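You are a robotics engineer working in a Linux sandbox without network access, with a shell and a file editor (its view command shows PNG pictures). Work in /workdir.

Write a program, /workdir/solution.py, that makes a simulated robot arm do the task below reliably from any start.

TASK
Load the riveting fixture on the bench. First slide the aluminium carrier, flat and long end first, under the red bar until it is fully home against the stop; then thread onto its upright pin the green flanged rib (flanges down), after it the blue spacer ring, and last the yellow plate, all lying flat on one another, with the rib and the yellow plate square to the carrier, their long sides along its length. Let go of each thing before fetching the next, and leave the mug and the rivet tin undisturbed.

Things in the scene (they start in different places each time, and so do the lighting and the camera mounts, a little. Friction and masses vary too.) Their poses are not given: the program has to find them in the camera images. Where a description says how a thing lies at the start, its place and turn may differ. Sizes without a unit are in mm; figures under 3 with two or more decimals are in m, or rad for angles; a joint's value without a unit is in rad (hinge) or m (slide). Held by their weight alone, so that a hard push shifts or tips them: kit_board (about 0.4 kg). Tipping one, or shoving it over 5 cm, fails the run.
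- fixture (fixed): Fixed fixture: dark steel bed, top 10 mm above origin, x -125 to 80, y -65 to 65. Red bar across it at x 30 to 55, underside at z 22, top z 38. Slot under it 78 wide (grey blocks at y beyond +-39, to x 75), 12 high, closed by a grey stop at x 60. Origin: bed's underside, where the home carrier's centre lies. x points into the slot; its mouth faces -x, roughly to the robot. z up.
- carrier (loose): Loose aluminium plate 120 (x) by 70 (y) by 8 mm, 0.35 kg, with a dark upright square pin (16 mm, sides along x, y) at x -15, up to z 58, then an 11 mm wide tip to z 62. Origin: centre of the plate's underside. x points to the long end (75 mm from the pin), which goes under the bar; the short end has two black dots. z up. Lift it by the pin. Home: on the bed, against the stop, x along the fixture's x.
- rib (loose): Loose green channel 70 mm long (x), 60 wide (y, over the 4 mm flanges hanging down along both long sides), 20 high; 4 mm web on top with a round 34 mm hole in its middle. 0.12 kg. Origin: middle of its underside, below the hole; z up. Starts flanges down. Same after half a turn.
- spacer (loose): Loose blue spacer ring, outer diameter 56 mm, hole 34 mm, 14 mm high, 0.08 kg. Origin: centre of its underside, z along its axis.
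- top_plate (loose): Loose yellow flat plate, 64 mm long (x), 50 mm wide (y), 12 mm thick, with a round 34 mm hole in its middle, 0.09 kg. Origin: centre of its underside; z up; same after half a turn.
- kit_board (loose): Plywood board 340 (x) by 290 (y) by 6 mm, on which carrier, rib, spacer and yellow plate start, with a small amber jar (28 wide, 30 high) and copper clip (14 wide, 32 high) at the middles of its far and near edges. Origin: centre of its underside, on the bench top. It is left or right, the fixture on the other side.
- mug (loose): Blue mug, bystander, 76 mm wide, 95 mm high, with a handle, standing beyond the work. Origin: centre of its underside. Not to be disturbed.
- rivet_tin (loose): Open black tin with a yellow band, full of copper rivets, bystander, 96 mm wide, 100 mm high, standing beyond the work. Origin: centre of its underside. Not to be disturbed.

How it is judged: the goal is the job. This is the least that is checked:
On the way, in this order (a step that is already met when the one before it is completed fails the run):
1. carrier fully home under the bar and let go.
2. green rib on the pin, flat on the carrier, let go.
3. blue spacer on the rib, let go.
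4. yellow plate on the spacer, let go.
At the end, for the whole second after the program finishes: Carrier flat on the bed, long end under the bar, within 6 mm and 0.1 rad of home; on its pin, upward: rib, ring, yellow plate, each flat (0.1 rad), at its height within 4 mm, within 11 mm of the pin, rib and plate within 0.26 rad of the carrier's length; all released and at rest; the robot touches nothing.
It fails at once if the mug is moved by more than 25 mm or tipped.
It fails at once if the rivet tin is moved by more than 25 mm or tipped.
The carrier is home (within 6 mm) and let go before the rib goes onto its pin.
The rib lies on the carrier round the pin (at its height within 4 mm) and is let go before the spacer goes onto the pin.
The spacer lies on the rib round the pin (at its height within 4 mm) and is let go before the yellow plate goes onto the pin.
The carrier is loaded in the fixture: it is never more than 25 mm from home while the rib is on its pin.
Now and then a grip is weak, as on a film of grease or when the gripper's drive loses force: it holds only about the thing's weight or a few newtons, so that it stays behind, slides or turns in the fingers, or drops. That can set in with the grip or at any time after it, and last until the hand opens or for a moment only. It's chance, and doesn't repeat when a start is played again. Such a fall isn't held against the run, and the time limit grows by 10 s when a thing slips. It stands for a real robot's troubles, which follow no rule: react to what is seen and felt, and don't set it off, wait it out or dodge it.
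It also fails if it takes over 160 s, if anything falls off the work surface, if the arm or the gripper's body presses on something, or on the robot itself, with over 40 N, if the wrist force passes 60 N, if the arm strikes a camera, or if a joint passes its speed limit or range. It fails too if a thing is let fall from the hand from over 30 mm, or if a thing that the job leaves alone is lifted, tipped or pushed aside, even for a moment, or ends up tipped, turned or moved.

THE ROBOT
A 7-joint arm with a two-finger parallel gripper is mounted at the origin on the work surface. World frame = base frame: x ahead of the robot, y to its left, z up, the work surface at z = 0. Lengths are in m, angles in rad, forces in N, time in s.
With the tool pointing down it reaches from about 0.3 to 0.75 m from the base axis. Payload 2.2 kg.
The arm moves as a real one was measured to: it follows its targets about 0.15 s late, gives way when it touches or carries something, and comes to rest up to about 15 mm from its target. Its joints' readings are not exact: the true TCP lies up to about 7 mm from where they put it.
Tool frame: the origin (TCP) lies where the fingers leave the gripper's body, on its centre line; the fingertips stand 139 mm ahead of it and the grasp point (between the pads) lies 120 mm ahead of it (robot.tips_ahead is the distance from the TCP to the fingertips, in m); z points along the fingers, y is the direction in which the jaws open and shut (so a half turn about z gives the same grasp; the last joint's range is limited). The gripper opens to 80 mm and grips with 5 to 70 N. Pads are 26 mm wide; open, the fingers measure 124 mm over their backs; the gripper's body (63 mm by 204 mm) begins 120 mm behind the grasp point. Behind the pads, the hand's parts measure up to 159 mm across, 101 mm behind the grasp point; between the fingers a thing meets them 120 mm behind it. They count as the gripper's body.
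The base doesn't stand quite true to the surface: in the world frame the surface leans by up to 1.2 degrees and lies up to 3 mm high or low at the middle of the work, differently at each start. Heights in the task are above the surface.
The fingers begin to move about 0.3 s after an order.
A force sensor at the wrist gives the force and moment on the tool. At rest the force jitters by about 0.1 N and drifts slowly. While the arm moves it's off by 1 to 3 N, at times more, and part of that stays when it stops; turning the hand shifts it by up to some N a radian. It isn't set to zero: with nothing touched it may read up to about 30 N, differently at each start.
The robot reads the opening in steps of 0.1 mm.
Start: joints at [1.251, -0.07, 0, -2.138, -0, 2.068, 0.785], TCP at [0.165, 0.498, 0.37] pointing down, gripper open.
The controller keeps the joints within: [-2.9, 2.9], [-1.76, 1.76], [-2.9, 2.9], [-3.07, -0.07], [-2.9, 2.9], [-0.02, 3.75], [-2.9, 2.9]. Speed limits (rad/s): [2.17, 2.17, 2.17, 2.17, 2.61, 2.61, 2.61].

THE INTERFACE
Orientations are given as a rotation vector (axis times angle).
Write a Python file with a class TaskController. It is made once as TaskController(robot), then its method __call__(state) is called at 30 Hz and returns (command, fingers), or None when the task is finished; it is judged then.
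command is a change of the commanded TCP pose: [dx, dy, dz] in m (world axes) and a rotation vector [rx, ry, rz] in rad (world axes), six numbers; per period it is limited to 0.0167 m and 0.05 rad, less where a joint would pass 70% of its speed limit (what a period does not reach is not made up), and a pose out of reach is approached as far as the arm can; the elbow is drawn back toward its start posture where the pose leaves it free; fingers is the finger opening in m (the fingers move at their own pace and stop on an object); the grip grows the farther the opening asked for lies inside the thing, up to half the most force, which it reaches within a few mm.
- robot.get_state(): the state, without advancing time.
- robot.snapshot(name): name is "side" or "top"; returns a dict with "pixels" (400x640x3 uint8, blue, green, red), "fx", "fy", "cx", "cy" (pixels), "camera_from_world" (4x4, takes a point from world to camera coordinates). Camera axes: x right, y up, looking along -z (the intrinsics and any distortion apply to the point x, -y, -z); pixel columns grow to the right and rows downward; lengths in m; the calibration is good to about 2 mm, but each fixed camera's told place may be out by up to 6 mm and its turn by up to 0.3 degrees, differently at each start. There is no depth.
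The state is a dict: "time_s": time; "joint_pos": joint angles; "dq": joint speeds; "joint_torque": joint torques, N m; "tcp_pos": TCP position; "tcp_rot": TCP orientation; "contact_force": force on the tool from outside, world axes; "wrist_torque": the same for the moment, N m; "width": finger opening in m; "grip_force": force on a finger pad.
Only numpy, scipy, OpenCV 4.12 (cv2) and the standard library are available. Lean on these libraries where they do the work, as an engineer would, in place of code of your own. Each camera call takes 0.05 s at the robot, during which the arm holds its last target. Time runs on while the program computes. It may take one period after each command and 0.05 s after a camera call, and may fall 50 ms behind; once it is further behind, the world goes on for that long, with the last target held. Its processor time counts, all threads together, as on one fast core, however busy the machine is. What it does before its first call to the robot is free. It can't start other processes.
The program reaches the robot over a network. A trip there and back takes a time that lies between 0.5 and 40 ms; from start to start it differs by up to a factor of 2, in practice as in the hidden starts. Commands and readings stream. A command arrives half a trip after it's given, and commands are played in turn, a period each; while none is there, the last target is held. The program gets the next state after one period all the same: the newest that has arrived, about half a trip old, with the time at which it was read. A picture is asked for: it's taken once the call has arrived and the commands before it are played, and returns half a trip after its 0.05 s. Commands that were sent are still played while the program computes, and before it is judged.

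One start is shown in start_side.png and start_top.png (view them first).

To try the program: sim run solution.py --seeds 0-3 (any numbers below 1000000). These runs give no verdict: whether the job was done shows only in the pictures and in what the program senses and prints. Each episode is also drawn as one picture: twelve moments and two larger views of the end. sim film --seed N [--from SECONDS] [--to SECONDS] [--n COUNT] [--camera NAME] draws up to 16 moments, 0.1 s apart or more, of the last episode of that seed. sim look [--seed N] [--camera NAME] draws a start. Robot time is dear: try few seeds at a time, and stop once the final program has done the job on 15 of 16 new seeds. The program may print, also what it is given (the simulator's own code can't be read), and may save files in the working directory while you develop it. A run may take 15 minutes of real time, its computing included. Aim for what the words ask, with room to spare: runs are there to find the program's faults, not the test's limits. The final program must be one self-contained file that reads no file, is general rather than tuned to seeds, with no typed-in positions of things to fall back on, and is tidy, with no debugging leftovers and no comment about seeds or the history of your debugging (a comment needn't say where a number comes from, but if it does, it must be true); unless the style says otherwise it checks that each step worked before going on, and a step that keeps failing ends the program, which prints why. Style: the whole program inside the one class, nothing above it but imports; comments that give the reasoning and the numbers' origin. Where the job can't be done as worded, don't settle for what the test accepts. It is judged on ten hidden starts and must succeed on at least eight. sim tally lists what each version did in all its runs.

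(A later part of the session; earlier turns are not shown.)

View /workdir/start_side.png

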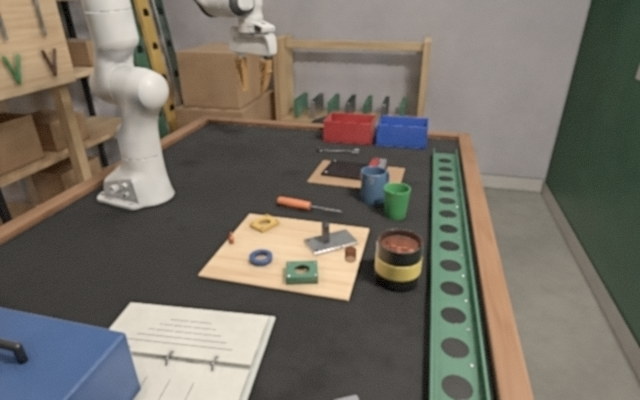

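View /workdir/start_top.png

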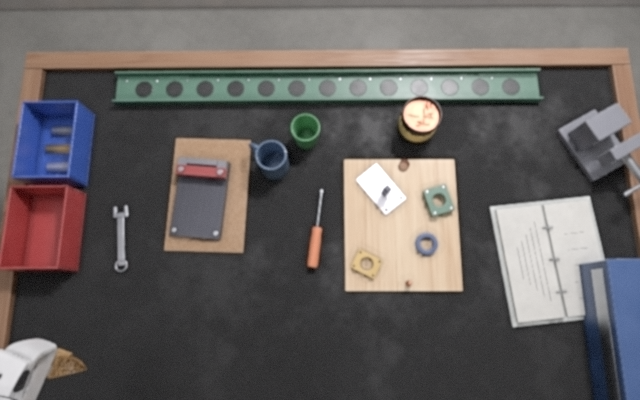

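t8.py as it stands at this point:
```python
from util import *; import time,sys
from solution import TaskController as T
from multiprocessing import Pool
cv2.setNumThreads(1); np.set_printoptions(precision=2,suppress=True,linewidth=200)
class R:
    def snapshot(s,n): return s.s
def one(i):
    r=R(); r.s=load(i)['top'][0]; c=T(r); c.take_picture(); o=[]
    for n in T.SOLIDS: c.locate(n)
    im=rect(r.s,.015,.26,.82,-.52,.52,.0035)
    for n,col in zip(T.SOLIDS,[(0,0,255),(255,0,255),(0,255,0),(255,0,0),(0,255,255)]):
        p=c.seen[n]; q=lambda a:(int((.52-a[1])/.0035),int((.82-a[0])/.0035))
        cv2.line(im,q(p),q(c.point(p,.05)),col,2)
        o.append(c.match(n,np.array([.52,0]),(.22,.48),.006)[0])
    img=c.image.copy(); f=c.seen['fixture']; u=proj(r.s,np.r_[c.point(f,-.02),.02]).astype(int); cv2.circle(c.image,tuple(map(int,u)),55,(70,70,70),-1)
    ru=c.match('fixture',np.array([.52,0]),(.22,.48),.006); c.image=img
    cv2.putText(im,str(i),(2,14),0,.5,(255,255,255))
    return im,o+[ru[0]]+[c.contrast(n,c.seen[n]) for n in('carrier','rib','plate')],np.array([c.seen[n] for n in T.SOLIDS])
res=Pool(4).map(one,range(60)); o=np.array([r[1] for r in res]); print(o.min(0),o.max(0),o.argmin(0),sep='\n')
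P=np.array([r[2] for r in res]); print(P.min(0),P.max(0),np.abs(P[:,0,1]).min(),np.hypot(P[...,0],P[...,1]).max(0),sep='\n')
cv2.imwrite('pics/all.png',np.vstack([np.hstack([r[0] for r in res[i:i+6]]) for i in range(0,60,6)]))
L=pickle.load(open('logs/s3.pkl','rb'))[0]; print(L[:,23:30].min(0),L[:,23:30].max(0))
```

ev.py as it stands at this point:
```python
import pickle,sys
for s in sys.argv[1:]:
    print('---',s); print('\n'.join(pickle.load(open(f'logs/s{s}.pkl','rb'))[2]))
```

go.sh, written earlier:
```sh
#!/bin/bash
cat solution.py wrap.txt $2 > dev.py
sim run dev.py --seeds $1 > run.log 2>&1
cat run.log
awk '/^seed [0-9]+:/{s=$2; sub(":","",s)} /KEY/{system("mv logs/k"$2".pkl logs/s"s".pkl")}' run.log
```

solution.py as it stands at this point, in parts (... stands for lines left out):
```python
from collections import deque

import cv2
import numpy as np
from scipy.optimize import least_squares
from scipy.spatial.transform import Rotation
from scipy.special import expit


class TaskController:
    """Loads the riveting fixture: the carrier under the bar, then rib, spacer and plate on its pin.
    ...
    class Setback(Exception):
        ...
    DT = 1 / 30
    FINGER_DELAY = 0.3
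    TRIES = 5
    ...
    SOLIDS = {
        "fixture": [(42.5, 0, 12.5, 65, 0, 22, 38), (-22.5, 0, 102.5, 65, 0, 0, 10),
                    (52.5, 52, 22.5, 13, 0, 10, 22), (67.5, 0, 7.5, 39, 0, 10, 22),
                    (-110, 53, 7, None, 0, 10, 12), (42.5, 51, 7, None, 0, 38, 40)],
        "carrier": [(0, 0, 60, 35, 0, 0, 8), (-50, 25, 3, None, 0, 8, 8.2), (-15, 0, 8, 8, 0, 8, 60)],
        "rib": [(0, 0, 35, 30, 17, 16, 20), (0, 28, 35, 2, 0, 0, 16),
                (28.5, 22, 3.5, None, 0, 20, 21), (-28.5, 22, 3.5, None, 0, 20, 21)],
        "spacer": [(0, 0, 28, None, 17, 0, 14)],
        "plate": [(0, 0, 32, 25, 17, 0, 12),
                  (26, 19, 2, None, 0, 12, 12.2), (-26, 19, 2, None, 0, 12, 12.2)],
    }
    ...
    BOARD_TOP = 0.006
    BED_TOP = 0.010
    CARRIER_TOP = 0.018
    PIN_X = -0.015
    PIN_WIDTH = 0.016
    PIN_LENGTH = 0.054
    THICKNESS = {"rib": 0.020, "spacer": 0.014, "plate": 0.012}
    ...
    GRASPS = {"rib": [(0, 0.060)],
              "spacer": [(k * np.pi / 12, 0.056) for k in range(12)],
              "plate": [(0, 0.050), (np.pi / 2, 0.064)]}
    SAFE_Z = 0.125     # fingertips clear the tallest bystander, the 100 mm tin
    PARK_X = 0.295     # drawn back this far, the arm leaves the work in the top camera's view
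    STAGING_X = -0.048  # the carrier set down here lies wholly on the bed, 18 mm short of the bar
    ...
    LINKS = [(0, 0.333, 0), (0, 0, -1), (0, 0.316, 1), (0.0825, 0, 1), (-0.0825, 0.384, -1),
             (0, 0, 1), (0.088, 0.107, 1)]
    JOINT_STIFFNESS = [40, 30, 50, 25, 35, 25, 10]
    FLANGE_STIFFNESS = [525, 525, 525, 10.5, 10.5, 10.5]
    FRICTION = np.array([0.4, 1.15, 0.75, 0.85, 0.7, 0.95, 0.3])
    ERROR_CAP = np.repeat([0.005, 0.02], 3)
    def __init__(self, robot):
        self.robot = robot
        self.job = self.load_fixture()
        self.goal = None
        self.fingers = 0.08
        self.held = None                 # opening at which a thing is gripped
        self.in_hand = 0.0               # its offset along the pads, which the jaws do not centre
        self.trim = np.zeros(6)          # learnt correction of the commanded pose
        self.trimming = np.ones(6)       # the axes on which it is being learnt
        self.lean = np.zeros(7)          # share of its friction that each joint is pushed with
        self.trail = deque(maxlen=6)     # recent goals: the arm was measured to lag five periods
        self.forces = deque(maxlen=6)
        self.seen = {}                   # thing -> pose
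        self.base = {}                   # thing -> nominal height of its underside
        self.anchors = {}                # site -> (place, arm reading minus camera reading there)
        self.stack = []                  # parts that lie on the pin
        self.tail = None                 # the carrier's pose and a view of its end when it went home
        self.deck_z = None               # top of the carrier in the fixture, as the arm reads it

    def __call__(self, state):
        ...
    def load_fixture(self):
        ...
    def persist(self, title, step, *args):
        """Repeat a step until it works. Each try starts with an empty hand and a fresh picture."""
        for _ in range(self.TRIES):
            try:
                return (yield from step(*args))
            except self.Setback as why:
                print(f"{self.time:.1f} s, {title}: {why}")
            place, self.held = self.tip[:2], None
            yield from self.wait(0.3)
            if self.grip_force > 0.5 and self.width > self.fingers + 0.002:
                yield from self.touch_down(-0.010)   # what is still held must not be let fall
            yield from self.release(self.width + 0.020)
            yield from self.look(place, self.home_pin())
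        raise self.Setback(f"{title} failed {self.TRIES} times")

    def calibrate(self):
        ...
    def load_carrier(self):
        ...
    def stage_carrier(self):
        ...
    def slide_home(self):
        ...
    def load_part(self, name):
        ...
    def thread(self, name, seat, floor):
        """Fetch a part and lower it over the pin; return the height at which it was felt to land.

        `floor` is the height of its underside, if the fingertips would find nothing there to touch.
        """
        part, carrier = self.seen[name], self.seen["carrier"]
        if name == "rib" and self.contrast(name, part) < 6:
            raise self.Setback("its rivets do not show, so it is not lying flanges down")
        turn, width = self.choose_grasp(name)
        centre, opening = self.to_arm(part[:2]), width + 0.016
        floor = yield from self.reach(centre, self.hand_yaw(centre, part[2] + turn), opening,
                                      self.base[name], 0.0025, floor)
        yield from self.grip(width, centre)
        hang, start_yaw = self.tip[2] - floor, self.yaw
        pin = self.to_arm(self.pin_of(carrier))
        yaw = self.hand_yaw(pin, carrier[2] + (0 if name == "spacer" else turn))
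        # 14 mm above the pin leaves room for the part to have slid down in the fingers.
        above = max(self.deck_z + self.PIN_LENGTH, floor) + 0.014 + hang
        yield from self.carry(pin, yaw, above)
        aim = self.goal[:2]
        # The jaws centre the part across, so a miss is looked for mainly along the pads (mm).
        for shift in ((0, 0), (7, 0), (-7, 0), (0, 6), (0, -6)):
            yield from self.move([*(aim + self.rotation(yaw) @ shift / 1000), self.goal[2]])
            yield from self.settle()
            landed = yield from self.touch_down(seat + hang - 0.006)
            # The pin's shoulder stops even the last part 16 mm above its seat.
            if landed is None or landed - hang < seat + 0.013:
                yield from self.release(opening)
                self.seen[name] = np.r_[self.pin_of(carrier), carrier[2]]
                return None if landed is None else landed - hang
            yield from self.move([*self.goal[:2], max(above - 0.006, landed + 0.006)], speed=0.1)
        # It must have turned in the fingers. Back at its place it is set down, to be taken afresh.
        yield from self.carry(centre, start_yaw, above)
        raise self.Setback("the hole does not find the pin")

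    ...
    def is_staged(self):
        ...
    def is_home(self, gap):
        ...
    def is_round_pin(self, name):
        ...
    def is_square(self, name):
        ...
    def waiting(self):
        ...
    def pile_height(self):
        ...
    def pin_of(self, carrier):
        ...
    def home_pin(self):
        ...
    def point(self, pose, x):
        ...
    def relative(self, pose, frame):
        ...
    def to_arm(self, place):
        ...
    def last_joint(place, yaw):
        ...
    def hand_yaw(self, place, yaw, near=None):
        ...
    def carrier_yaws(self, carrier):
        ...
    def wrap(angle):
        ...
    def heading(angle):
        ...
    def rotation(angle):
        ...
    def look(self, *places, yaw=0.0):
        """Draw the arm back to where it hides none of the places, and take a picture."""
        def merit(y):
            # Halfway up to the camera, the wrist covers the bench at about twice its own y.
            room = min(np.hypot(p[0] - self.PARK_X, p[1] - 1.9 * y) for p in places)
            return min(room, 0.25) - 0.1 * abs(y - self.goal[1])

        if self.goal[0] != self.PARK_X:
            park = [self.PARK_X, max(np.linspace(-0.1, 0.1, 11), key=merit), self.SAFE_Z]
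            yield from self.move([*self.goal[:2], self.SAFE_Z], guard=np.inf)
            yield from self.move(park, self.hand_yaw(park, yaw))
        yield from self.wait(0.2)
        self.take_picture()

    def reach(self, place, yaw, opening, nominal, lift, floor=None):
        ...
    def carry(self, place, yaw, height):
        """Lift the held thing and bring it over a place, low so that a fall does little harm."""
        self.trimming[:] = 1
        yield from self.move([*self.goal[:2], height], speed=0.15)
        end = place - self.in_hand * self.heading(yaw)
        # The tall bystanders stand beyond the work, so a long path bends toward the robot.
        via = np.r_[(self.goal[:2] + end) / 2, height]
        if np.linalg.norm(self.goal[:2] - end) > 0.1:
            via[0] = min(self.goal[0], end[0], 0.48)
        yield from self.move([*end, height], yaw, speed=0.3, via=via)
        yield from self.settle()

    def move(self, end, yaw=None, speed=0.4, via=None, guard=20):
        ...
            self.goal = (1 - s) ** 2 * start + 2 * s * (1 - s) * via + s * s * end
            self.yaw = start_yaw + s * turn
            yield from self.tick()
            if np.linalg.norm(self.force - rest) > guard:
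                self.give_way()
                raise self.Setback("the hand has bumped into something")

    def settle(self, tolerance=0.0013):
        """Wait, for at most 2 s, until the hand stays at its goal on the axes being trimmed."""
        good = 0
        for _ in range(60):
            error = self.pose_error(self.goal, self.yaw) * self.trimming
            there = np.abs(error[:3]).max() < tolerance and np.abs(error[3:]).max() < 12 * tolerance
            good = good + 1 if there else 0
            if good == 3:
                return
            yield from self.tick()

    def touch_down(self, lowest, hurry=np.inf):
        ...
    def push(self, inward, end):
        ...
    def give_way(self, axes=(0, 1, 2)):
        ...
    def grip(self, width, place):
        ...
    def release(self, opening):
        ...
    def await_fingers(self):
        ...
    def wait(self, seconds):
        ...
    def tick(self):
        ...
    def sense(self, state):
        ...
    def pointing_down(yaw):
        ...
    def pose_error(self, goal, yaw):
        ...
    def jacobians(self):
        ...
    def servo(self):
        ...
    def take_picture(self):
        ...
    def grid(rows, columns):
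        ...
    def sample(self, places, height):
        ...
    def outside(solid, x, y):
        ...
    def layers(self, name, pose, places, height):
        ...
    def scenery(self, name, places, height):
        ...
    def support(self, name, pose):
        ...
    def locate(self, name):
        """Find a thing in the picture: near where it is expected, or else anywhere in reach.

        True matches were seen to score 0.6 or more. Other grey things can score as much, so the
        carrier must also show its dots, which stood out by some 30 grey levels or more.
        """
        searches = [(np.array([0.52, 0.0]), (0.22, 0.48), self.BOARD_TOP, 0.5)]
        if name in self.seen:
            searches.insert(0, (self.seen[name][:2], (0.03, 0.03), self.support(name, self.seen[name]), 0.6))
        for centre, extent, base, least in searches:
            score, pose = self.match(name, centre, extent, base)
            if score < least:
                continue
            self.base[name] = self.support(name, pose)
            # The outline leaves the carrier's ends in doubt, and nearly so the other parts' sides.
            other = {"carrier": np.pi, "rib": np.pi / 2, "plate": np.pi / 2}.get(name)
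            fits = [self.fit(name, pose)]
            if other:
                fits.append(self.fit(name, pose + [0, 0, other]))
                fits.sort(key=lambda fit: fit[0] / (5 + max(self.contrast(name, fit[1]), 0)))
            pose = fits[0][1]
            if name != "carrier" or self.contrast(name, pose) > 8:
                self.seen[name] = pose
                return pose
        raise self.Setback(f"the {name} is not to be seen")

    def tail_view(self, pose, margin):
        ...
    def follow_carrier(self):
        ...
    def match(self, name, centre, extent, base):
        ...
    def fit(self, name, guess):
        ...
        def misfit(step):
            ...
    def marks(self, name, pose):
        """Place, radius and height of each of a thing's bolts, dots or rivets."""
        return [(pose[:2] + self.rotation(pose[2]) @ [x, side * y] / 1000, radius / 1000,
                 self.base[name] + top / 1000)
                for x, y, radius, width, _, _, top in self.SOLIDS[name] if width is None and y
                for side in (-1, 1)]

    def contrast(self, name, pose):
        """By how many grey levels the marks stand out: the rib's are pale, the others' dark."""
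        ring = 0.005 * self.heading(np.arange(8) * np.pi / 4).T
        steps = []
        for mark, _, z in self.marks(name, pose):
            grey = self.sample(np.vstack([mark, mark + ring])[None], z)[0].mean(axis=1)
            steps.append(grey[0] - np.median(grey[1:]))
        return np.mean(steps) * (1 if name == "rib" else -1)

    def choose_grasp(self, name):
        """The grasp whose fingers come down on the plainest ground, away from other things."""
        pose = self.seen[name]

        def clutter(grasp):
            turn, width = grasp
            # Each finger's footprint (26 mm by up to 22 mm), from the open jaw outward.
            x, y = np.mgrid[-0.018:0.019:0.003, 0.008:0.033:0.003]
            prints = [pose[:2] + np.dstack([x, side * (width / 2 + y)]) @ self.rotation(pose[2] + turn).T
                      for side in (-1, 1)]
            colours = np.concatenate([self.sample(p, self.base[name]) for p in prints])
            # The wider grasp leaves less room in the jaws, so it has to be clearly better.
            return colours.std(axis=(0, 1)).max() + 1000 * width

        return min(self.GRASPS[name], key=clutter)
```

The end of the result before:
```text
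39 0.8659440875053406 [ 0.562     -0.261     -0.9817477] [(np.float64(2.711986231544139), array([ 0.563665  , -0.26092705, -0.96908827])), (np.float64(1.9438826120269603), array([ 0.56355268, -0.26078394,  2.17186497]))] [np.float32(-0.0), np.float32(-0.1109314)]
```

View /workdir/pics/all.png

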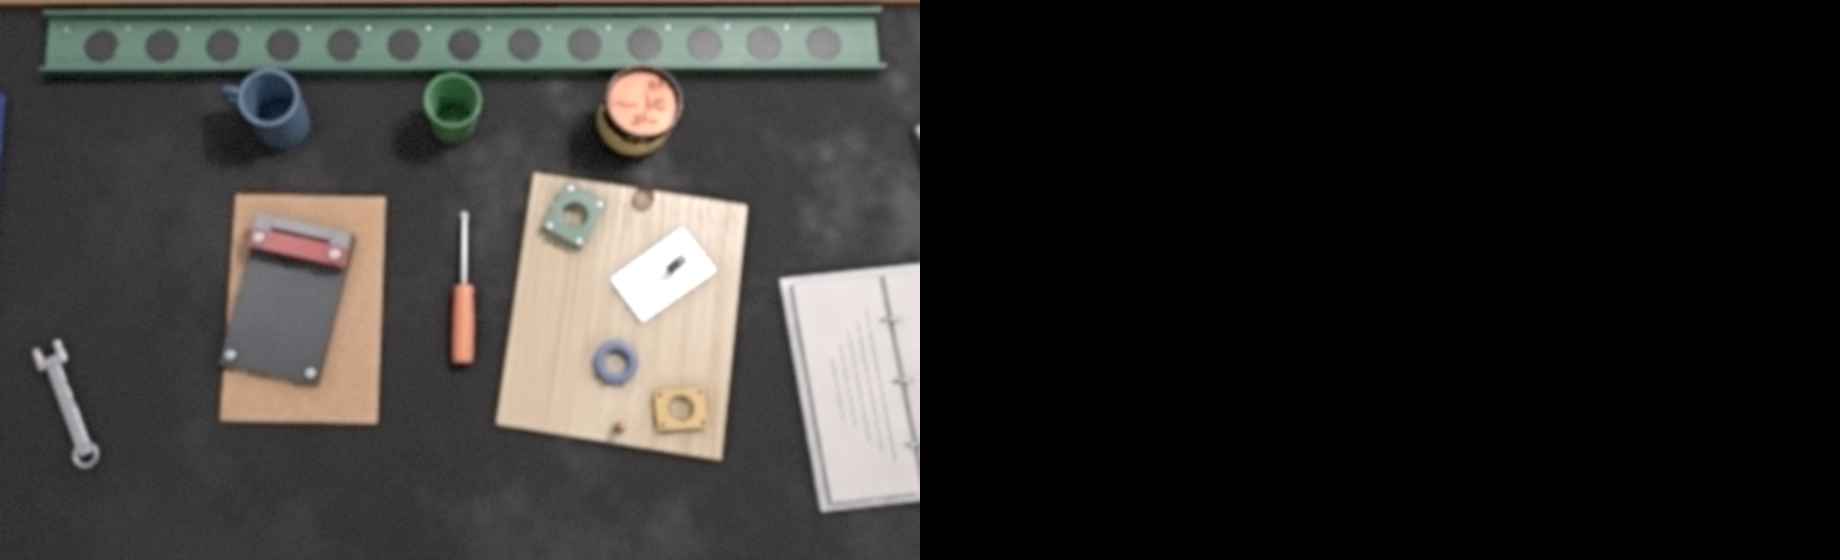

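```bash
cd /workdir; python3 - <<'E'
s=open('solution.py').read()
def rep(a,b):
    global s
    assert s.count(a)==1,(a,s.count(a)); s=s.replace(a,b)
def span(a,b,new):
    global s
    i=s.index(a); j=s.index(b,i); s=s[:i]+new+s[j:]
span("    def contrast(self","    def choose_grasp",'''    def contrast(self, name, pose):
        """By how many grey levels the marks stand out: the rib's are pale, the others' dark."""
        def step(place, radius, height):
            ring = place + radius * self.heading(np.arange(8) * np.pi / 4).T
            grey = self.sample(np.vstack([place, ring])[None], height)[0].mean(axis=1)
            return np.median(grey[1:]) - grey[0]

        dark = np.mean([step(place, 0.005, height) for place, _, height in self.marks(name, pose)])
        if name == "carrier":   # glare can burn out its dots, but leaves the pin dark
            dark += 0.3 * np.mean([step(self.pin_of(pose), 0.022, self.base[name] + z) for z in (0.035, 0.05)])
        return -dark if name == "rib" else dark

''')
rep("carrier must also show its dots, which stood out by some 30 grey levels or more.","carrier must also show its dots or pin, which stood out by over 30 grey levels.")
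rep('''if name == "rib" and self.contrast(name, part) < 6:''','''if name == "rib" and self.attempt > 0 and self.contrast(name, part) < 6:''')
rep("its rivets do not show, so it is not lying flanges down","its rivets do not show, so it has fallen upside down")
rep('''        for _ in range(self.TRIES):
            try:''','''        for attempt in range(self.TRIES):
            self.attempt = attempt
            try:''')
rep("        self.goal = None\n","        self.attempt = 0                 # failed tries at the present step\n        self.goal = None\n")
open('solution.py','w').write(s)
E
OMP_NUM_THREADS=1 python3 t8.py;OMP_NUM_THREADS=1 python3 t7.py | grep -A2 carrier | head -8
```

View /workdir/pics/all.png

```text
[ 0.61  0.8   0.84  0.86  0.71  0.04 32.51 22.24  4.39]
[ 0.79  0.94  0.93  0.92  0.85  0.49 90.82 51.86 23.99]
[15 22 52 48 58 10 39 30 27]
[[ 0.4  -0.3  -0.36]
 [ 0.34 -0.33 -1.41]
 [ 0.35 -0.3  -1.53]
 [ 0.36 -0.33 -0.29]
 [ 0.39 -0.31 -1.63]]
[[0.64 0.33 0.38]
 [0.68 0.4  4.44]
 [0.68 0.4  1.47]
 [0.68 0.43 0.28]
 [0.69 0.43 1.44]]
0.10590204001627067
[0.7  0.7  0.71 0.7  0.71]
[-0.5  -0.69 -0.72 -2.97 -0.31  2.07 -0.36] [ 1.25  0.68  0.35 -1.63  0.21  2.75  1.69]
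bcarrier
[[74.9 71.5 79.7 68.1 63.6 60.5 71.2 90.1 83.5 57.4 57.1 55.4 88.9 62.9 75.8 71.5 84.5 69.  74.5 82.5]
 [-0.9 -1.1 -0.1  3.3  1.5 -1.1 -1.8 -0.1 -0.8 -1.6 -1.  -1.6 -1.4 -0.1  1.5  0.2  0.8  0.1 12.4 -0.5]
--
scarrier
[[ 75.7  71.5  69.   58.1  58.3  66.7  83.4  81.   78.   75.4]
 [  0.1  -6.8  -2.1  -8.5   0.   -4.5   0.7 -10.6  10.4   0.7]
--
```

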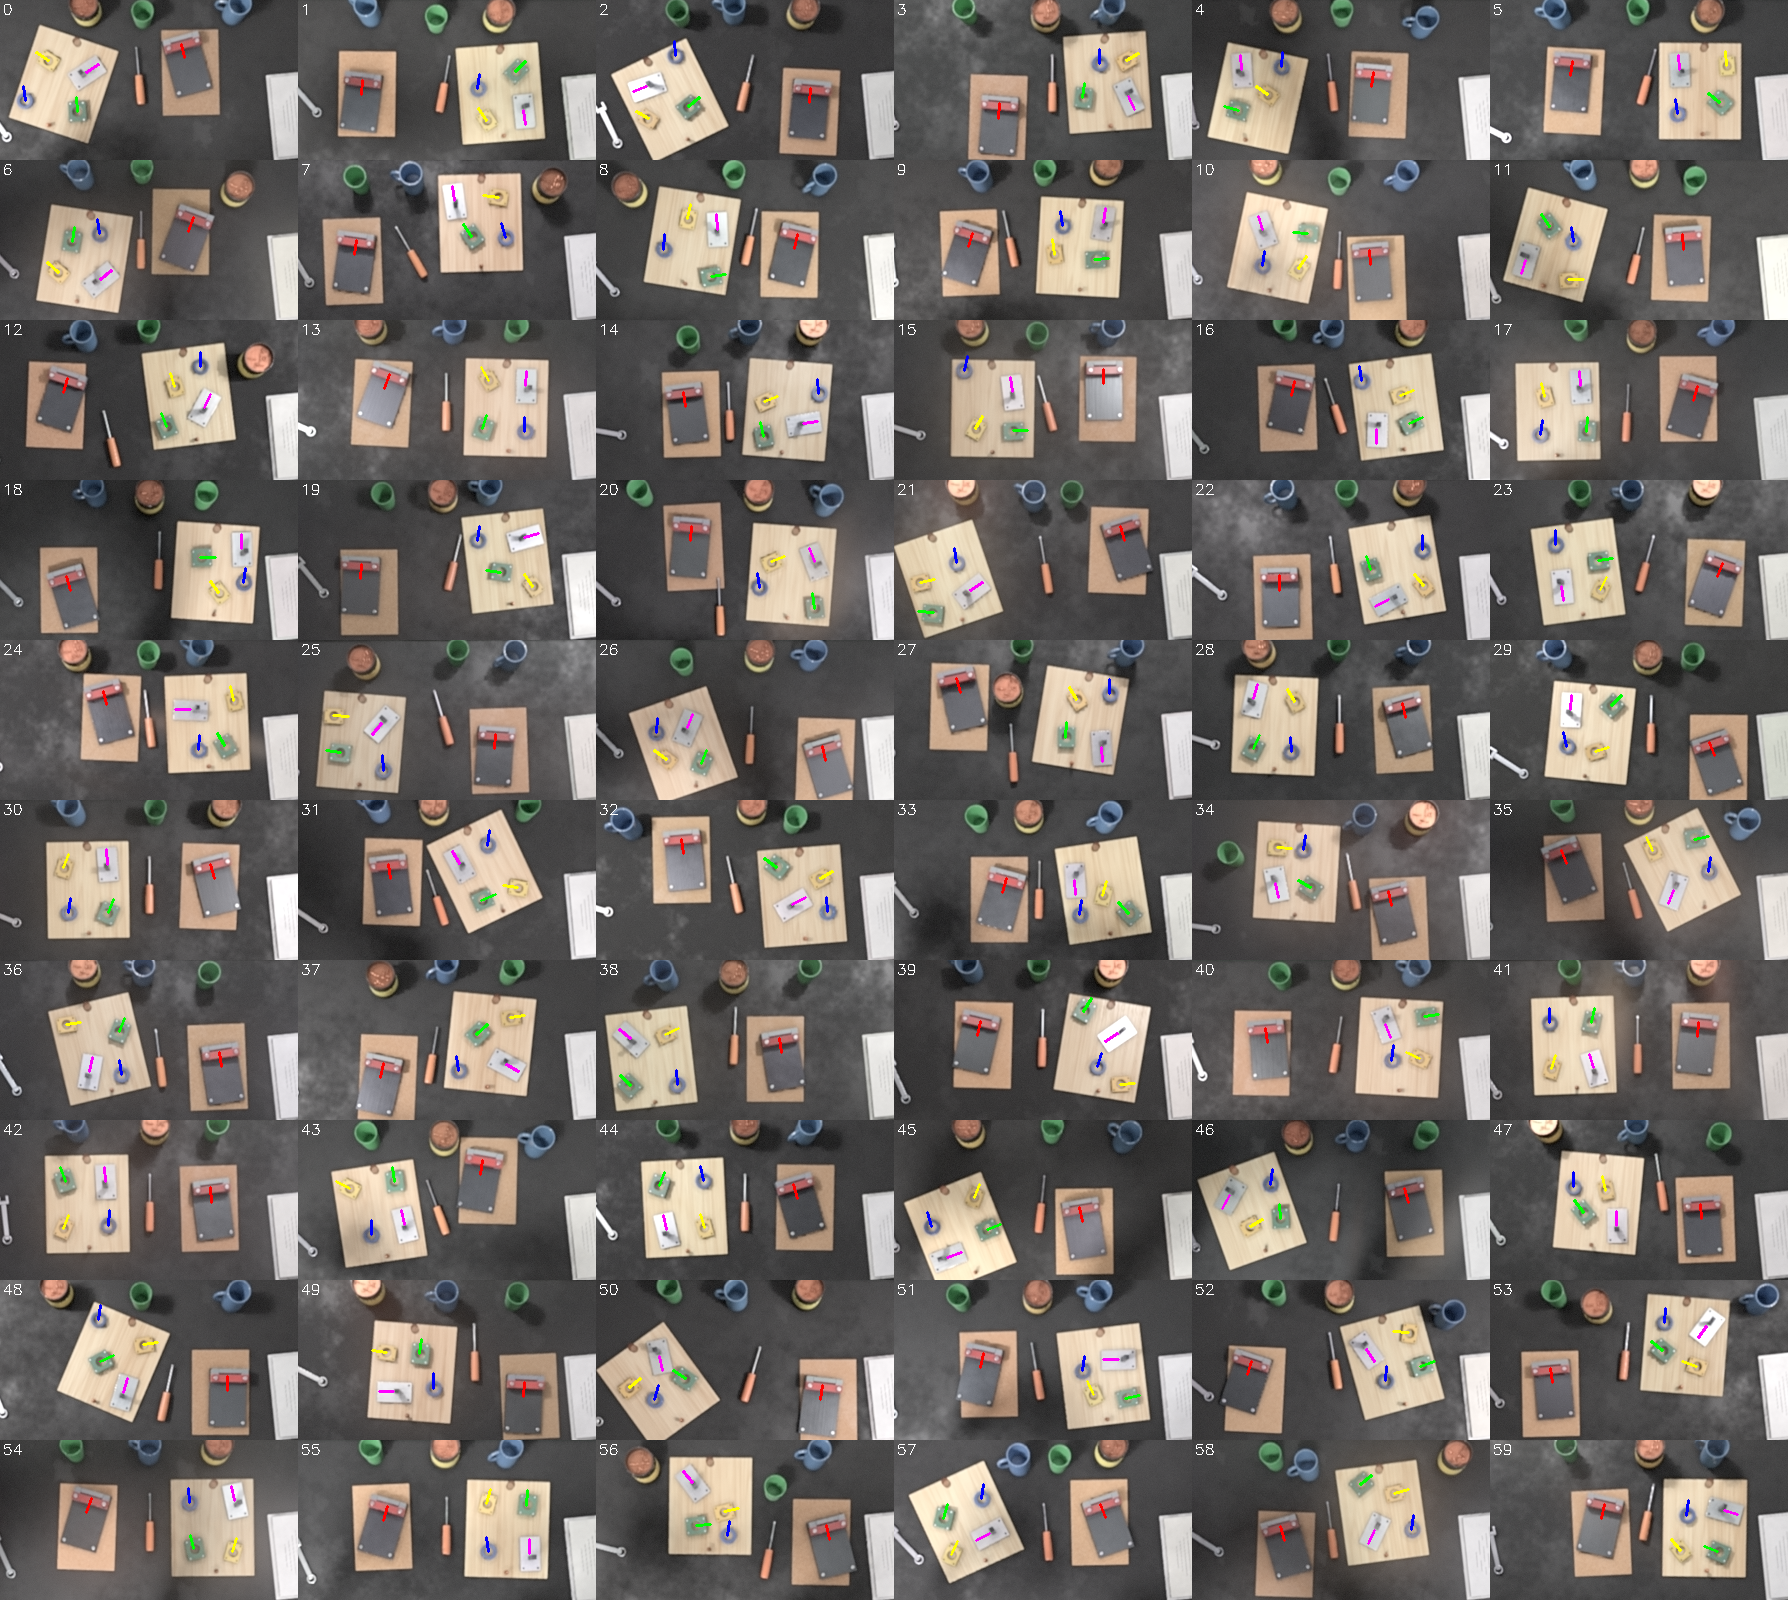

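```bash
cd /workdir; python3 - <<'E'
s=open('solution.py').read()
def rep(a,b):
    global s
    assert s.count(a)==1,(a,s.count(a)); s=s.replace(a,b)
def span(a,b,new):
    global s
    i=s.index(a); j=s.index(b,i); s=s[:i]+new+s[j:]
span("        # The tall bystanders stand beyond","    def settle(self",'''        # Tin, mug or cup may stand between board and fixture, in the pictures as near as x = 0.57.
        # So a long path leaves and arrives along x, and crosses at x = 0.45 or less.
        ends = self.goal[:2], end
        far = np.linalg.norm(ends[0] - ends[1]) > 0.1
        yield from self.move([*end, height], yaw, speed=0.3,
                             via=[[min(x, 0.38), y, height] for x, y in ends] if far else None)
        yield from self.settle()

    def move(self, end, yaw=None, speed=0.4, via=None, guard=20):
        """A smooth move, straight or bent toward two points `via`, ended by a bump of `guard` N."""
        start_yaw = self.yaw
        turn = 0 if yaw is None else yaw - start_yaw
        corners = np.array([self.goal, *via, end] if via else [self.goal, end])
        path = BPoly(corners[:, None], [0, 1])(np.linspace(0, 1, 41))
        travelled = np.r_[0, np.cumsum(np.linalg.norm(np.diff(path, axis=0), axis=1))]
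        length = travelled[-1]
        # The profile peaks at 1.5 times its mean rate: at most `speed`, 1.2 rad/s and 1.5 m/s^2.
        duration = max(1.5 * length / speed, 1.5 * abs(turn) / 1.2, np.sqrt(6 * length / 1.5))
        rest = np.mean(self.forces, axis=0)
        for u in np.linspace(0, 1, int(duration / self.DT) + 2)[1:]:
            share = u * u * (3 - 2 * u)
            self.goal = np.array([np.interp(share * length, travelled, axis) for axis in path.T])
            self.yaw = start_yaw + share * turn
            yield from self.tick()
            if np.linalg.norm(self.force - rest) > guard:
                self.give_way()
                raise self.Setback("the hand has bumped into something")

''')
rep("from scipy.optimize","from scipy.interpolate import BPoly\nfrom scipy.optimize")
rep('''        if self.goal[0] != self.PARK_X:
            park = [self.PARK_X, max(np.linspace(-0.1, 0.1, 11), key=merit), self.SAFE_Z]
''','''        if abs(self.goal[0] - self.PARK_X) > 0.001:
            # A little higher than need be, so that the folded elbow stays off its limit.
            park = [self.PARK_X, max(np.linspace(-0.1, 0.1, 11), key=merit), self.SAFE_Z + 0.035]
''')
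open('solution.py','w').write(s)
E
python3 - <<'E'
import pickle
keys={i:'%06d'%int(abs(pickle.load(open(f'/workdir/data/s{i}.pkl','rb'))['top'][0]['camera_from_world'][2,3])*1e6%1e6) for i in range(60)}
pickle.dump(keys,open('/workdir/keys.pkl','wb'))
E
cat > mkinj.py <<'E'
import pickle,sys
keys=pickle.load(open('keys.pkl','rb')); plan={keys[s]:v for s,v in eval(sys.argv[1]).items()}
open('inj.txt','w').write('''
Logged=TaskController
class TaskController(Logged):
    PLAN=%r
    drop=None; plan=None; until=-1
    def carry(s,place,yaw,h):
        if s.plan is None: s.plan=dict(s.PLAN['%%06d'%%int(abs(s.shots[0][1]['camera_from_world'][2,3])*1e6%%1e6)])
        n='carrier' if s.tail is None else list(s.THICKNESS)[len(s.stack)]
        if n in s.plan: s.drop=(np.array(place),s.plan.pop(n),np.linalg.norm(s.goal[:2]-place))
        yield from super().carry(place,yaw,h)
    def __call__(s,st):
        out=super().__call__(st)
        if s.drop and np.linalg.norm(s.goal[:2]-s.drop[0])<s.drop[1]*s.drop[2]+.004:
            s.drop=None; s.until=s.time+.2; s.w=s.width+.008; s.note('INJECT',s.tip*1e3)
        if out is not None and s.time<s.until: return out[0],s.w
        return out
'''%plan)
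E
python3 mkinj.py "{27:dict(carrier=.6,spacer=.15),56:dict(rib=.6,plate=0),39:dict(carrier=.1,rib=.1),34:dict(spacer=.7,plate=.25)}"; ./go.sh 27,56,39,34 inj.txt;  python3 ev.py 27 56 39 34 | grep -v "^0.0" | grep -v follow | cut -c1-120
```

```text
seed 27: ran (120.21 s, 1.76 s of it while the program computed)
  peaks (forces smoothed over 0.04 s; joint_speed as a share of its limit): {'wrist_N': 12.71, 'joint_speed': 0.66}
  printed:
    26.4 s, loading the carrier: it has slipped from the fingers
    85.7 s, threading the spacer: it has slipped from the fingers
    The fixture is loaded.
    KEY 100867
seed 56: ran (63.93 s, 1.38 s of it while the program computed)
  peaks (forces smoothed over 0.04 s; joint_speed as a share of its limit): {'wrist_N': 12.33, 'joint_speed': 0.65}
  printed:
    54.9 s, threading the rib: it has slipped from the fingers
    57.7 s, threading the rib: its rivets do not show, so it has fallen upside down
    59.2 s, threading the rib: its rivets do not show, so it has fallen upside down
    60.3 s, threading the rib: its rivets do not show, so it has fallen upside down
    61.4 s, threading the rib: its rivets do not show, so it has fallen upside down
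    Stopped: threading the rib failed 5 times
    KEY 115140
seed 39: ran (113.67 s, 1.16 s of it while the program computed)
  peaks (forces smoothed over 0.04 s; joint_speed as a share of its limit): {'wrist_N': 13.25, 'joint_speed': 0.65}
  printed:
    33.5 s, loading the carrier: it has slipped from the fingers
    72.0 s, threading the rib: it has slipped from the fingers
    The fixture is loaded.
    KEY 099033
seed 34: ran (110.9 s, 0.88 s of it while the program computed)
  peaks (forces smoothed over 0.04 s; joint_speed as a share of its limit): {'wrist_N': 13.26, 'joint_speed': 0.65}
  printed:
    66.0 s, threading the spacer: it has slipped from the fingers
    93.6 s, threading the plate: it has slipped from the fingers
    The fixture is loaded.
    KEY 099024
seed 27 drawn, picture: /workdir/pics/film_76_27.png
seed 34 drawn, picture: /workdir/pics/film_76_34.png
seed 39 drawn, picture: /workdir/pics/film_76_39.png
seed 56 drawn, picture: /workdir/pics/film_76_56.png
4 run
--- 27
7.1 touch 13.8 above lowest 24.8 err [0.1 0.1 0. ]
9.0 grip 13.9 err [-0.6 -0.   0.1]
13.6 grip 14.0 err [ 1.1  1.6 -0.2]
16.6 seen carrier [ 445.4 -204.3  183.2] rel [-296.5 -438.   170.3] score 0.88 0.03 anch
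16.6 seen carrier [ 445.3 -204.2  183.2] rel [-296.6 -438.   170.3] score 0.88 0.03 anch [-1.1 -1.1]
21.0 touch 14.1 above lowest 25.1 err [0.2 0.  0. ]
22.5 grip 14.0 err [0.7 0.3 1. ]
24.9 INJECT [408.7 -14.8  75.8]
30.0 seen carrier [488.2 214.1 -78.2] rel [-161.3  -39.8  -91.2] score 0.87 0.22 anch [-1.1 -1.1]
34.0 touch 22.3 above lowest 33.3 err [ 0.3 -0.1  0. ]
35.5 grip 14.5 err [-0.1  1.1  0.5]
40.2 touch 40.7 above lowest 34.2 err [1.4 0.  0. ]
43.7 seen carrier [590.6 281.4  13.3] rel [-46.6   2.9   0.4] score 0.82 0.03 anch [-1.1 -1.1]
47.8 touch 28.6 above lowest 35.6 err [0.2 0.2 0. ]
49.1 grip 13.7 err [0.4 0.7 0.1]
52.3 pushed -0.5
55.4 seen carrier [637.4 286.3  13.1] rel [ 0.2 -2.8  0.2] score 0.72 0.03 anch [-1.1 -1.1] [ 0.1 -3.2]
55.4 seen rib [480.9 -81.6  -1. ] rel [-234.5 -326.4  -13.9] score 0.88 0.03 anch [-1.1 -1.1] [-0.6 -1. ]
62.8 touch 7.1 above lowest 26.1 err [ 0.2 -0.4  0. ]
63.9 grip 57.3 err [ 0.9 -0.2 -0.3]
68.8 slow settle 1.5 [-0.2  0.3 -0.1  5.9 -1.9  0.3]
71.8 touch 31.5 above lowest 6.6 err [ 0.7 -0.8  0. ]
74.9 seen rib [624.2 281.8  12.6] rel [-13.7  -4.2  -0.3] score 0.79 0.03 anch [-1.1 -1.1] [-0.6 -1. ]
74.9 seen spacer [ 631.8 -235.5  -15.6] rel [-121.8 -510.1  -28.5] score 0.87 0.03 anch [-1.1 -1.1] [-0.6 -1. ]
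80.2 touch 8.3 above lowest 27.3 err [0.6 0.5 0. ]
81.3 grip 50.3 err [ 1.  -1.3 -1.1]
85.0 INJECT [501.3 234.  103.4]
88.8 seen spacer [490.3 284.9  -1.2] rel [-143.5   28.7  -14.1] score 0.78 0.22 anch [-1.1 -1.1] [-0.6 -1. ]
92.7 touch 9.5 above lowest 28.5 err [-1.5 -0.6  0. ]
93.9 grip 50.4 err [-0.8 -0.7 -1.1]
97.7 slow settle 1.6 [ 0.1 -1.1  0.1 -0.8 -0.9 -1.2]
100.0 touch 50.2 above lowest 6.2 err [ 0.2 -0.1  0. ]
103.1 seen spacer [625.4 281.6   1.7] rel [-12.6  -4.6 -11.2] score 0.70 0.03 anch [-1.1 -1.1] [-0.6 -1. ]
103.1 seen plate [ 610.6 -119.8   32.1] rel [-116.6 -392.6   19.2] score 0.79 0.03 anch [-1.1 -1.1] [-0.6 -1. ]
107.7 touch 9.1 above lowest 28.1 err [0.4 1.1 0. ]
108.9 grip 46.4 err [ 0.4 -1.1 -1.1]
114.1 slow settle 1.3 [-1.1  0.2  0.2  6.  -0.7  7.9]
115.8 touch 64.9 above lowest 6.8 err [-0.4  1.4  0. ]
118.7 seen plate [626.3 284.6  14.6] rel [-11.1  -1.9   1.7] score 0.79 0.03 anch [-1.1 -1.1] [-0.6 -1. ]
--- 56
6.3 touch 14.4 above lowest 25.4 err [ 0.8 -1.9  0. ]
8.2 grip 13.9 err [-0.  -1.4  0. ]
12.8 grip 13.9 err [ 0.9 -2.3 -0.2]
16.2 seen carrier [668.3 178.7  37.1] rel [307.8 414.5  22.9] score 0.91 0.03 anch
16.2 seen carrier [668.3 178.6  37.1] rel [307.8 414.4  22.9] score 0.92 0.03 anch [1.8 3.8]
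21.0 touch 14.3 above lowest 25.3 err [ 0.2 -0.1  0. ]
22.6 grip 13.9 err [0.3 0.  0.4]
28.4 touch 36.0 above lowest 29.6 err [ 0.4 -0.2  0. ]
31.9 seen carrier [ 427.7 -310.    13.6] rel [-45.3  -0.3  -0.6] score 0.87 0.03 anch [1.8 3.8]
38.4 touch 27.7 above lowest 34.7 err [ 0.5 -0.4  0. ]
39.7 grip 13.9 err [ 0.5 -0.6  0.5]
42.6 pushed -1.2
45.4 seen carrier [ 471.3 -299.1   14.3] rel [-0.4 -0.4  0.1] score 0.79 0.03 anch [1.8 3.8] [-0.3  2.9]
45.4 seen rib [520.2 169.5 -83.5] rel [161.9 441.9 -97.7] score 0.91 0.03 anch [1.8 3.8] [-0.2  2.9]
50.9 touch 6.4 above lowest 25.4 err [ 0.4 -0.6  0. ]
52.0 grip 57.9 err [ 0.6  0.7 -1.2]
54.1 INJECT [424.5  46.   95.3]
57.7 seen rib [ 407.3 -125.3   66.8] rel [-19.8 183.7  52.6] score 0.63 0.22 anch [1.8 3.8] [-0.2  2.9]
59.2 seen rib [ 407.3 -125.6   66.9] rel [-19.8 183.4  52.7] score 0.65 0.03 anch [1.8 3.8] [-0.2  2.9]
60.3 seen rib [ 407.1 -125.7   67.6] rel [-20.  183.4  53.4] score 0.64 0.03 anch [1.8 3.8] [-0.2  2.9]
61.4 seen rib [ 407.5 -125.9   66.8] rel [-19.7 183.1  52.6] score 0.65 0.03 anch [1.8 3.8] [-0.2  2.9]
--- 39
7.1 touch 13.6 above lowest 24.6 err [-0.2 -0.9  0. ]
9.0 grip 13.9 err [ 0.3  2.2 -0.3]
13.5 grip 14.0 err [-0.  -0.1  0. ]
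19.4 seen carrier [ 564.  -257.4  124.3] rel [ 115.7 -471.2  137.3] score 0.87 0.03 anch
19.4 seen carrier [ 563.9 -257.4  124.4] rel [ 115.6 -471.2  137.4] score 0.87 0.03 anch [ 0.9 -2.5]
26.6 touch 13.4 above lowest 24.4 err [0.1 0.1 0. ]
28.2 grip 14.0 err [0.7 0.6 0.5]
32.7 INJECT [439.8 188.1  76.6]
37.0 seen carrier [488.4 233.2 -31.3] rel [-68.4 -10.3 -18.3] score 0.82 0.22 anch [ 0.9 -2.5]
41.4 touch 26.5 above lowest 33.5 err [0.3 0.1 0. ]
42.9 grip 14.0 err [ 0.6 -0.3  0.8]
46.0 touch 36.7 above lowest 29.9 err [1.  0.6 0. ]
49.4 seen carrier [508.9 241.  -13.3] rel [-50.2   2.   -0.3] score 0.84 0.03 anch [ 0.9 -2.5]
53.4 touch 27.0 above lowest 34.0 err [ 0.6 -0.3  0. ]
55.0 grip 13.9 err [0.4 0.1 0.5]
58.9 pushed -0.8
61.6 seen carrier [556.4 225.1 -12.9] rel [-0.3 -2.8  0.1] score 0.78 0.03 anch [ 0.9 -2.5] [ 3.6 -4.5]
61.6 seen rib [ 640.6 -144.8  -30.1] rel [ 165.  -344.2  -17.1] score 0.86 0.03 anch [ 0.9 -2.5] [ 4.  -1.5]
66.7 touch 8.5 above lowest 27.5 err [0.6 0.7 0. ]
68.2 grip 57.9 err [ 0.8  1.4 -0.7]
71.3 INJECT [466.  197.8 102.3]
74.8 seen rib [538.7 229.  -17.1] rel [-18.4  -3.   -4.1] score 0.79 0.22 anch [ 0.9 -2.5] [ 4.  -1.5]
78.5 touch 47.0 above lowest 34.0 err [ 0.3 -0.2  0. ]
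80.8 seen rib [539.4 229.2 -17.5] rel [-17.8  -2.7  -4.4] score 0.79 0.03 anch [ 0.9 -2.5] [ 4.  -1.5]
80.8 seen spacer [ 446.4 -192.    -1.1] rel [ -13.6 -434.    11.9] score 0.89 0.03 anch [ 0.9 -2.5] [ 4.  -1.5]
86.1 touch 3.6 above lowest 22.6 err [ 0.4 -0.1  0. ]
87.6 grip 50.3 err [ 0.6 -0.6 -0.8]
94.3 touch 48.6 above lowest 5.9 err [ 0.5 -0.1  0. ]
97.0 seen spacer [542.8 227.8   2.9] rel [-14.2  -3.2  15.9] score 0.72 0.03 anch [ 0.9 -2.5] [ 4.  -1.5]
97.0 seen plate [ 385.8 -271.7  -88.4] rel [ -54.7 -525.3  -75.4] score 0.80 0.03 anch [ 0.9 -2.5] [ 4.  -1.5]
102.2 touch 1.5 above lowest 20.5 err [ 0.3 -0.3  0. ]
103.3 grip 46.1 err [ 1.3  0.1 -0.2]
109.7 touch 63.2 above lowest 6.0 err [ 1.1 -0.8  0. ]
112.3 seen plate [545.6 226.5 -12.4] rel [-11.2  -3.9   0.6] score 0.73 0.03 anch [ 0.9 -2.5] [ 4.  -1.5]
--- 34
5.4 touch 14.3 above lowest 25.3 err [-0.2  0.7  0. ]
7.3 grip 13.8 err [-0.7  1.7  0.7]
11.6 grip 13.9 err [ 2.4 -1.4  0.1]
14.6 seen carrier [520.2 223.4 191. ] rel [158.  377.5 178.3] score 0.94 0.03 anch
14.6 seen carrier [520.2 223.4 191. ] rel [158.  377.5 178.3] score 0.94 0.03 anch [7.9 5.1]
19.0 touch 14.3 above lowest 25.3 err [ 0.2 -0.1  0. ]
20.5 grip 13.9 err [0.3 0.  0.7]
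27.5 touch 28.3 above lowest 21.7 err [ 0.9 -0.1  0. ]
30.9 seen carrier [ 406.2 -185.    12.5] rel [-43.5   4.4  -0.2] score 0.86 0.03 anch [7.9 5.1]
35.1 touch 19.8 above lowest 26.8 err [1.2 0.1 0. ]
36.5 grip 13.9 err [ 0.4 -0.2  0.3]
39.7 pushed -2.0
42.4 seen carrier [ 449.7 -181.1   12.8] rel [-0.2 -1.4  0. ] score 0.82 0.03 anch [7.9 5.1] [ 5.4 -0.2]
42.4 seen rib [512.3 103.7  57.6] rel [123.8 262.5  44.9] score 0.90 0.03 anch [7.9 5.1] [5.7 0.4]
47.0 touch 5.5 above lowest 24.5 err [ 0.2 -0.1  0. ]
48.1 grip 57.8 err [ 1.   0.1 -0.9]
54.5 touch 21.0 above lowest 5.7 err [ 0.7 -0.2  0. ]
57.2 seen rib [ 436.4 -185.    12.8] rel [-14.   -2.3  -0. ] score 0.75 0.03 anch [7.9 5.1] [5.7 0.4]
57.2 seen spacer [645.7 130.3  -1.1] rel [259.8 258.9 -13.9] score 0.88 0.03 anch [7.9 5.1] [5.7 0.4]
62.0 touch 5.8 above lowest 24.8 err [0.3 0.1 0. ]
63.5 grip 52.5 err [-0.2  1.7 -0.5]
65.3 INJECT [544.5 111.4  85.6]
68.7 seen spacer [426.9  -8.2  -3.1] rel [ 15.8 172.2 -15.9] score 0.81 0.22 anch [7.9 5.1] [5.7 0.4]
74.1 touch -1.0 above lowest 18.0 err [0. 0. 0.]
75.2 grip 52.6 err [ 0.9  0.3 -0.5]
80.8 touch 41.4 above lowest 5.7 err [ 1.3 -0.5  0. ]
83.4 seen spacer [ 438.1 -184.4   -1.1] rel [-12.2  -2.1 -13.9] score 0.80 0.03 anch [7.9 5.1] [5.7 0.4]
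83.4 seen plate [653.4 222.  -93.5] rel [ 287.6  346.7 -106.2] score 0.79 0.03 anch [7.9 5.1] [5.7 0.4]
88.6 touch 6.4 above lowest 25.4 err [ 0.6 -0.7  0. ]
90.2 grip 47.6 err [ 0.7 -1.7 -0.6]
92.9 INJECT [413.2 -19.6  89.7]
96.4 seen plate [379.8 -90.8  59.5] rel [-48.4 102.1  46.8] score 0.68 0.22 anch [7.9 5.1] [5.7 0.4]
101.5 touch 1.0 above lowest 20.0 err [0.4 0.3 0. ]
102.6 grip 47.6 err [ 1.2 -0.  -0.3]
106.9 touch 55.5 above lowest 5.5 err [1.6 0.1 0. ]
109.5 seen plate [ 437.4 -183.9   10.5] rel [-12.8  -1.5  -2.3] score 0.83 0.03 anch [7.9 5.1] [5.7 0.4]
```

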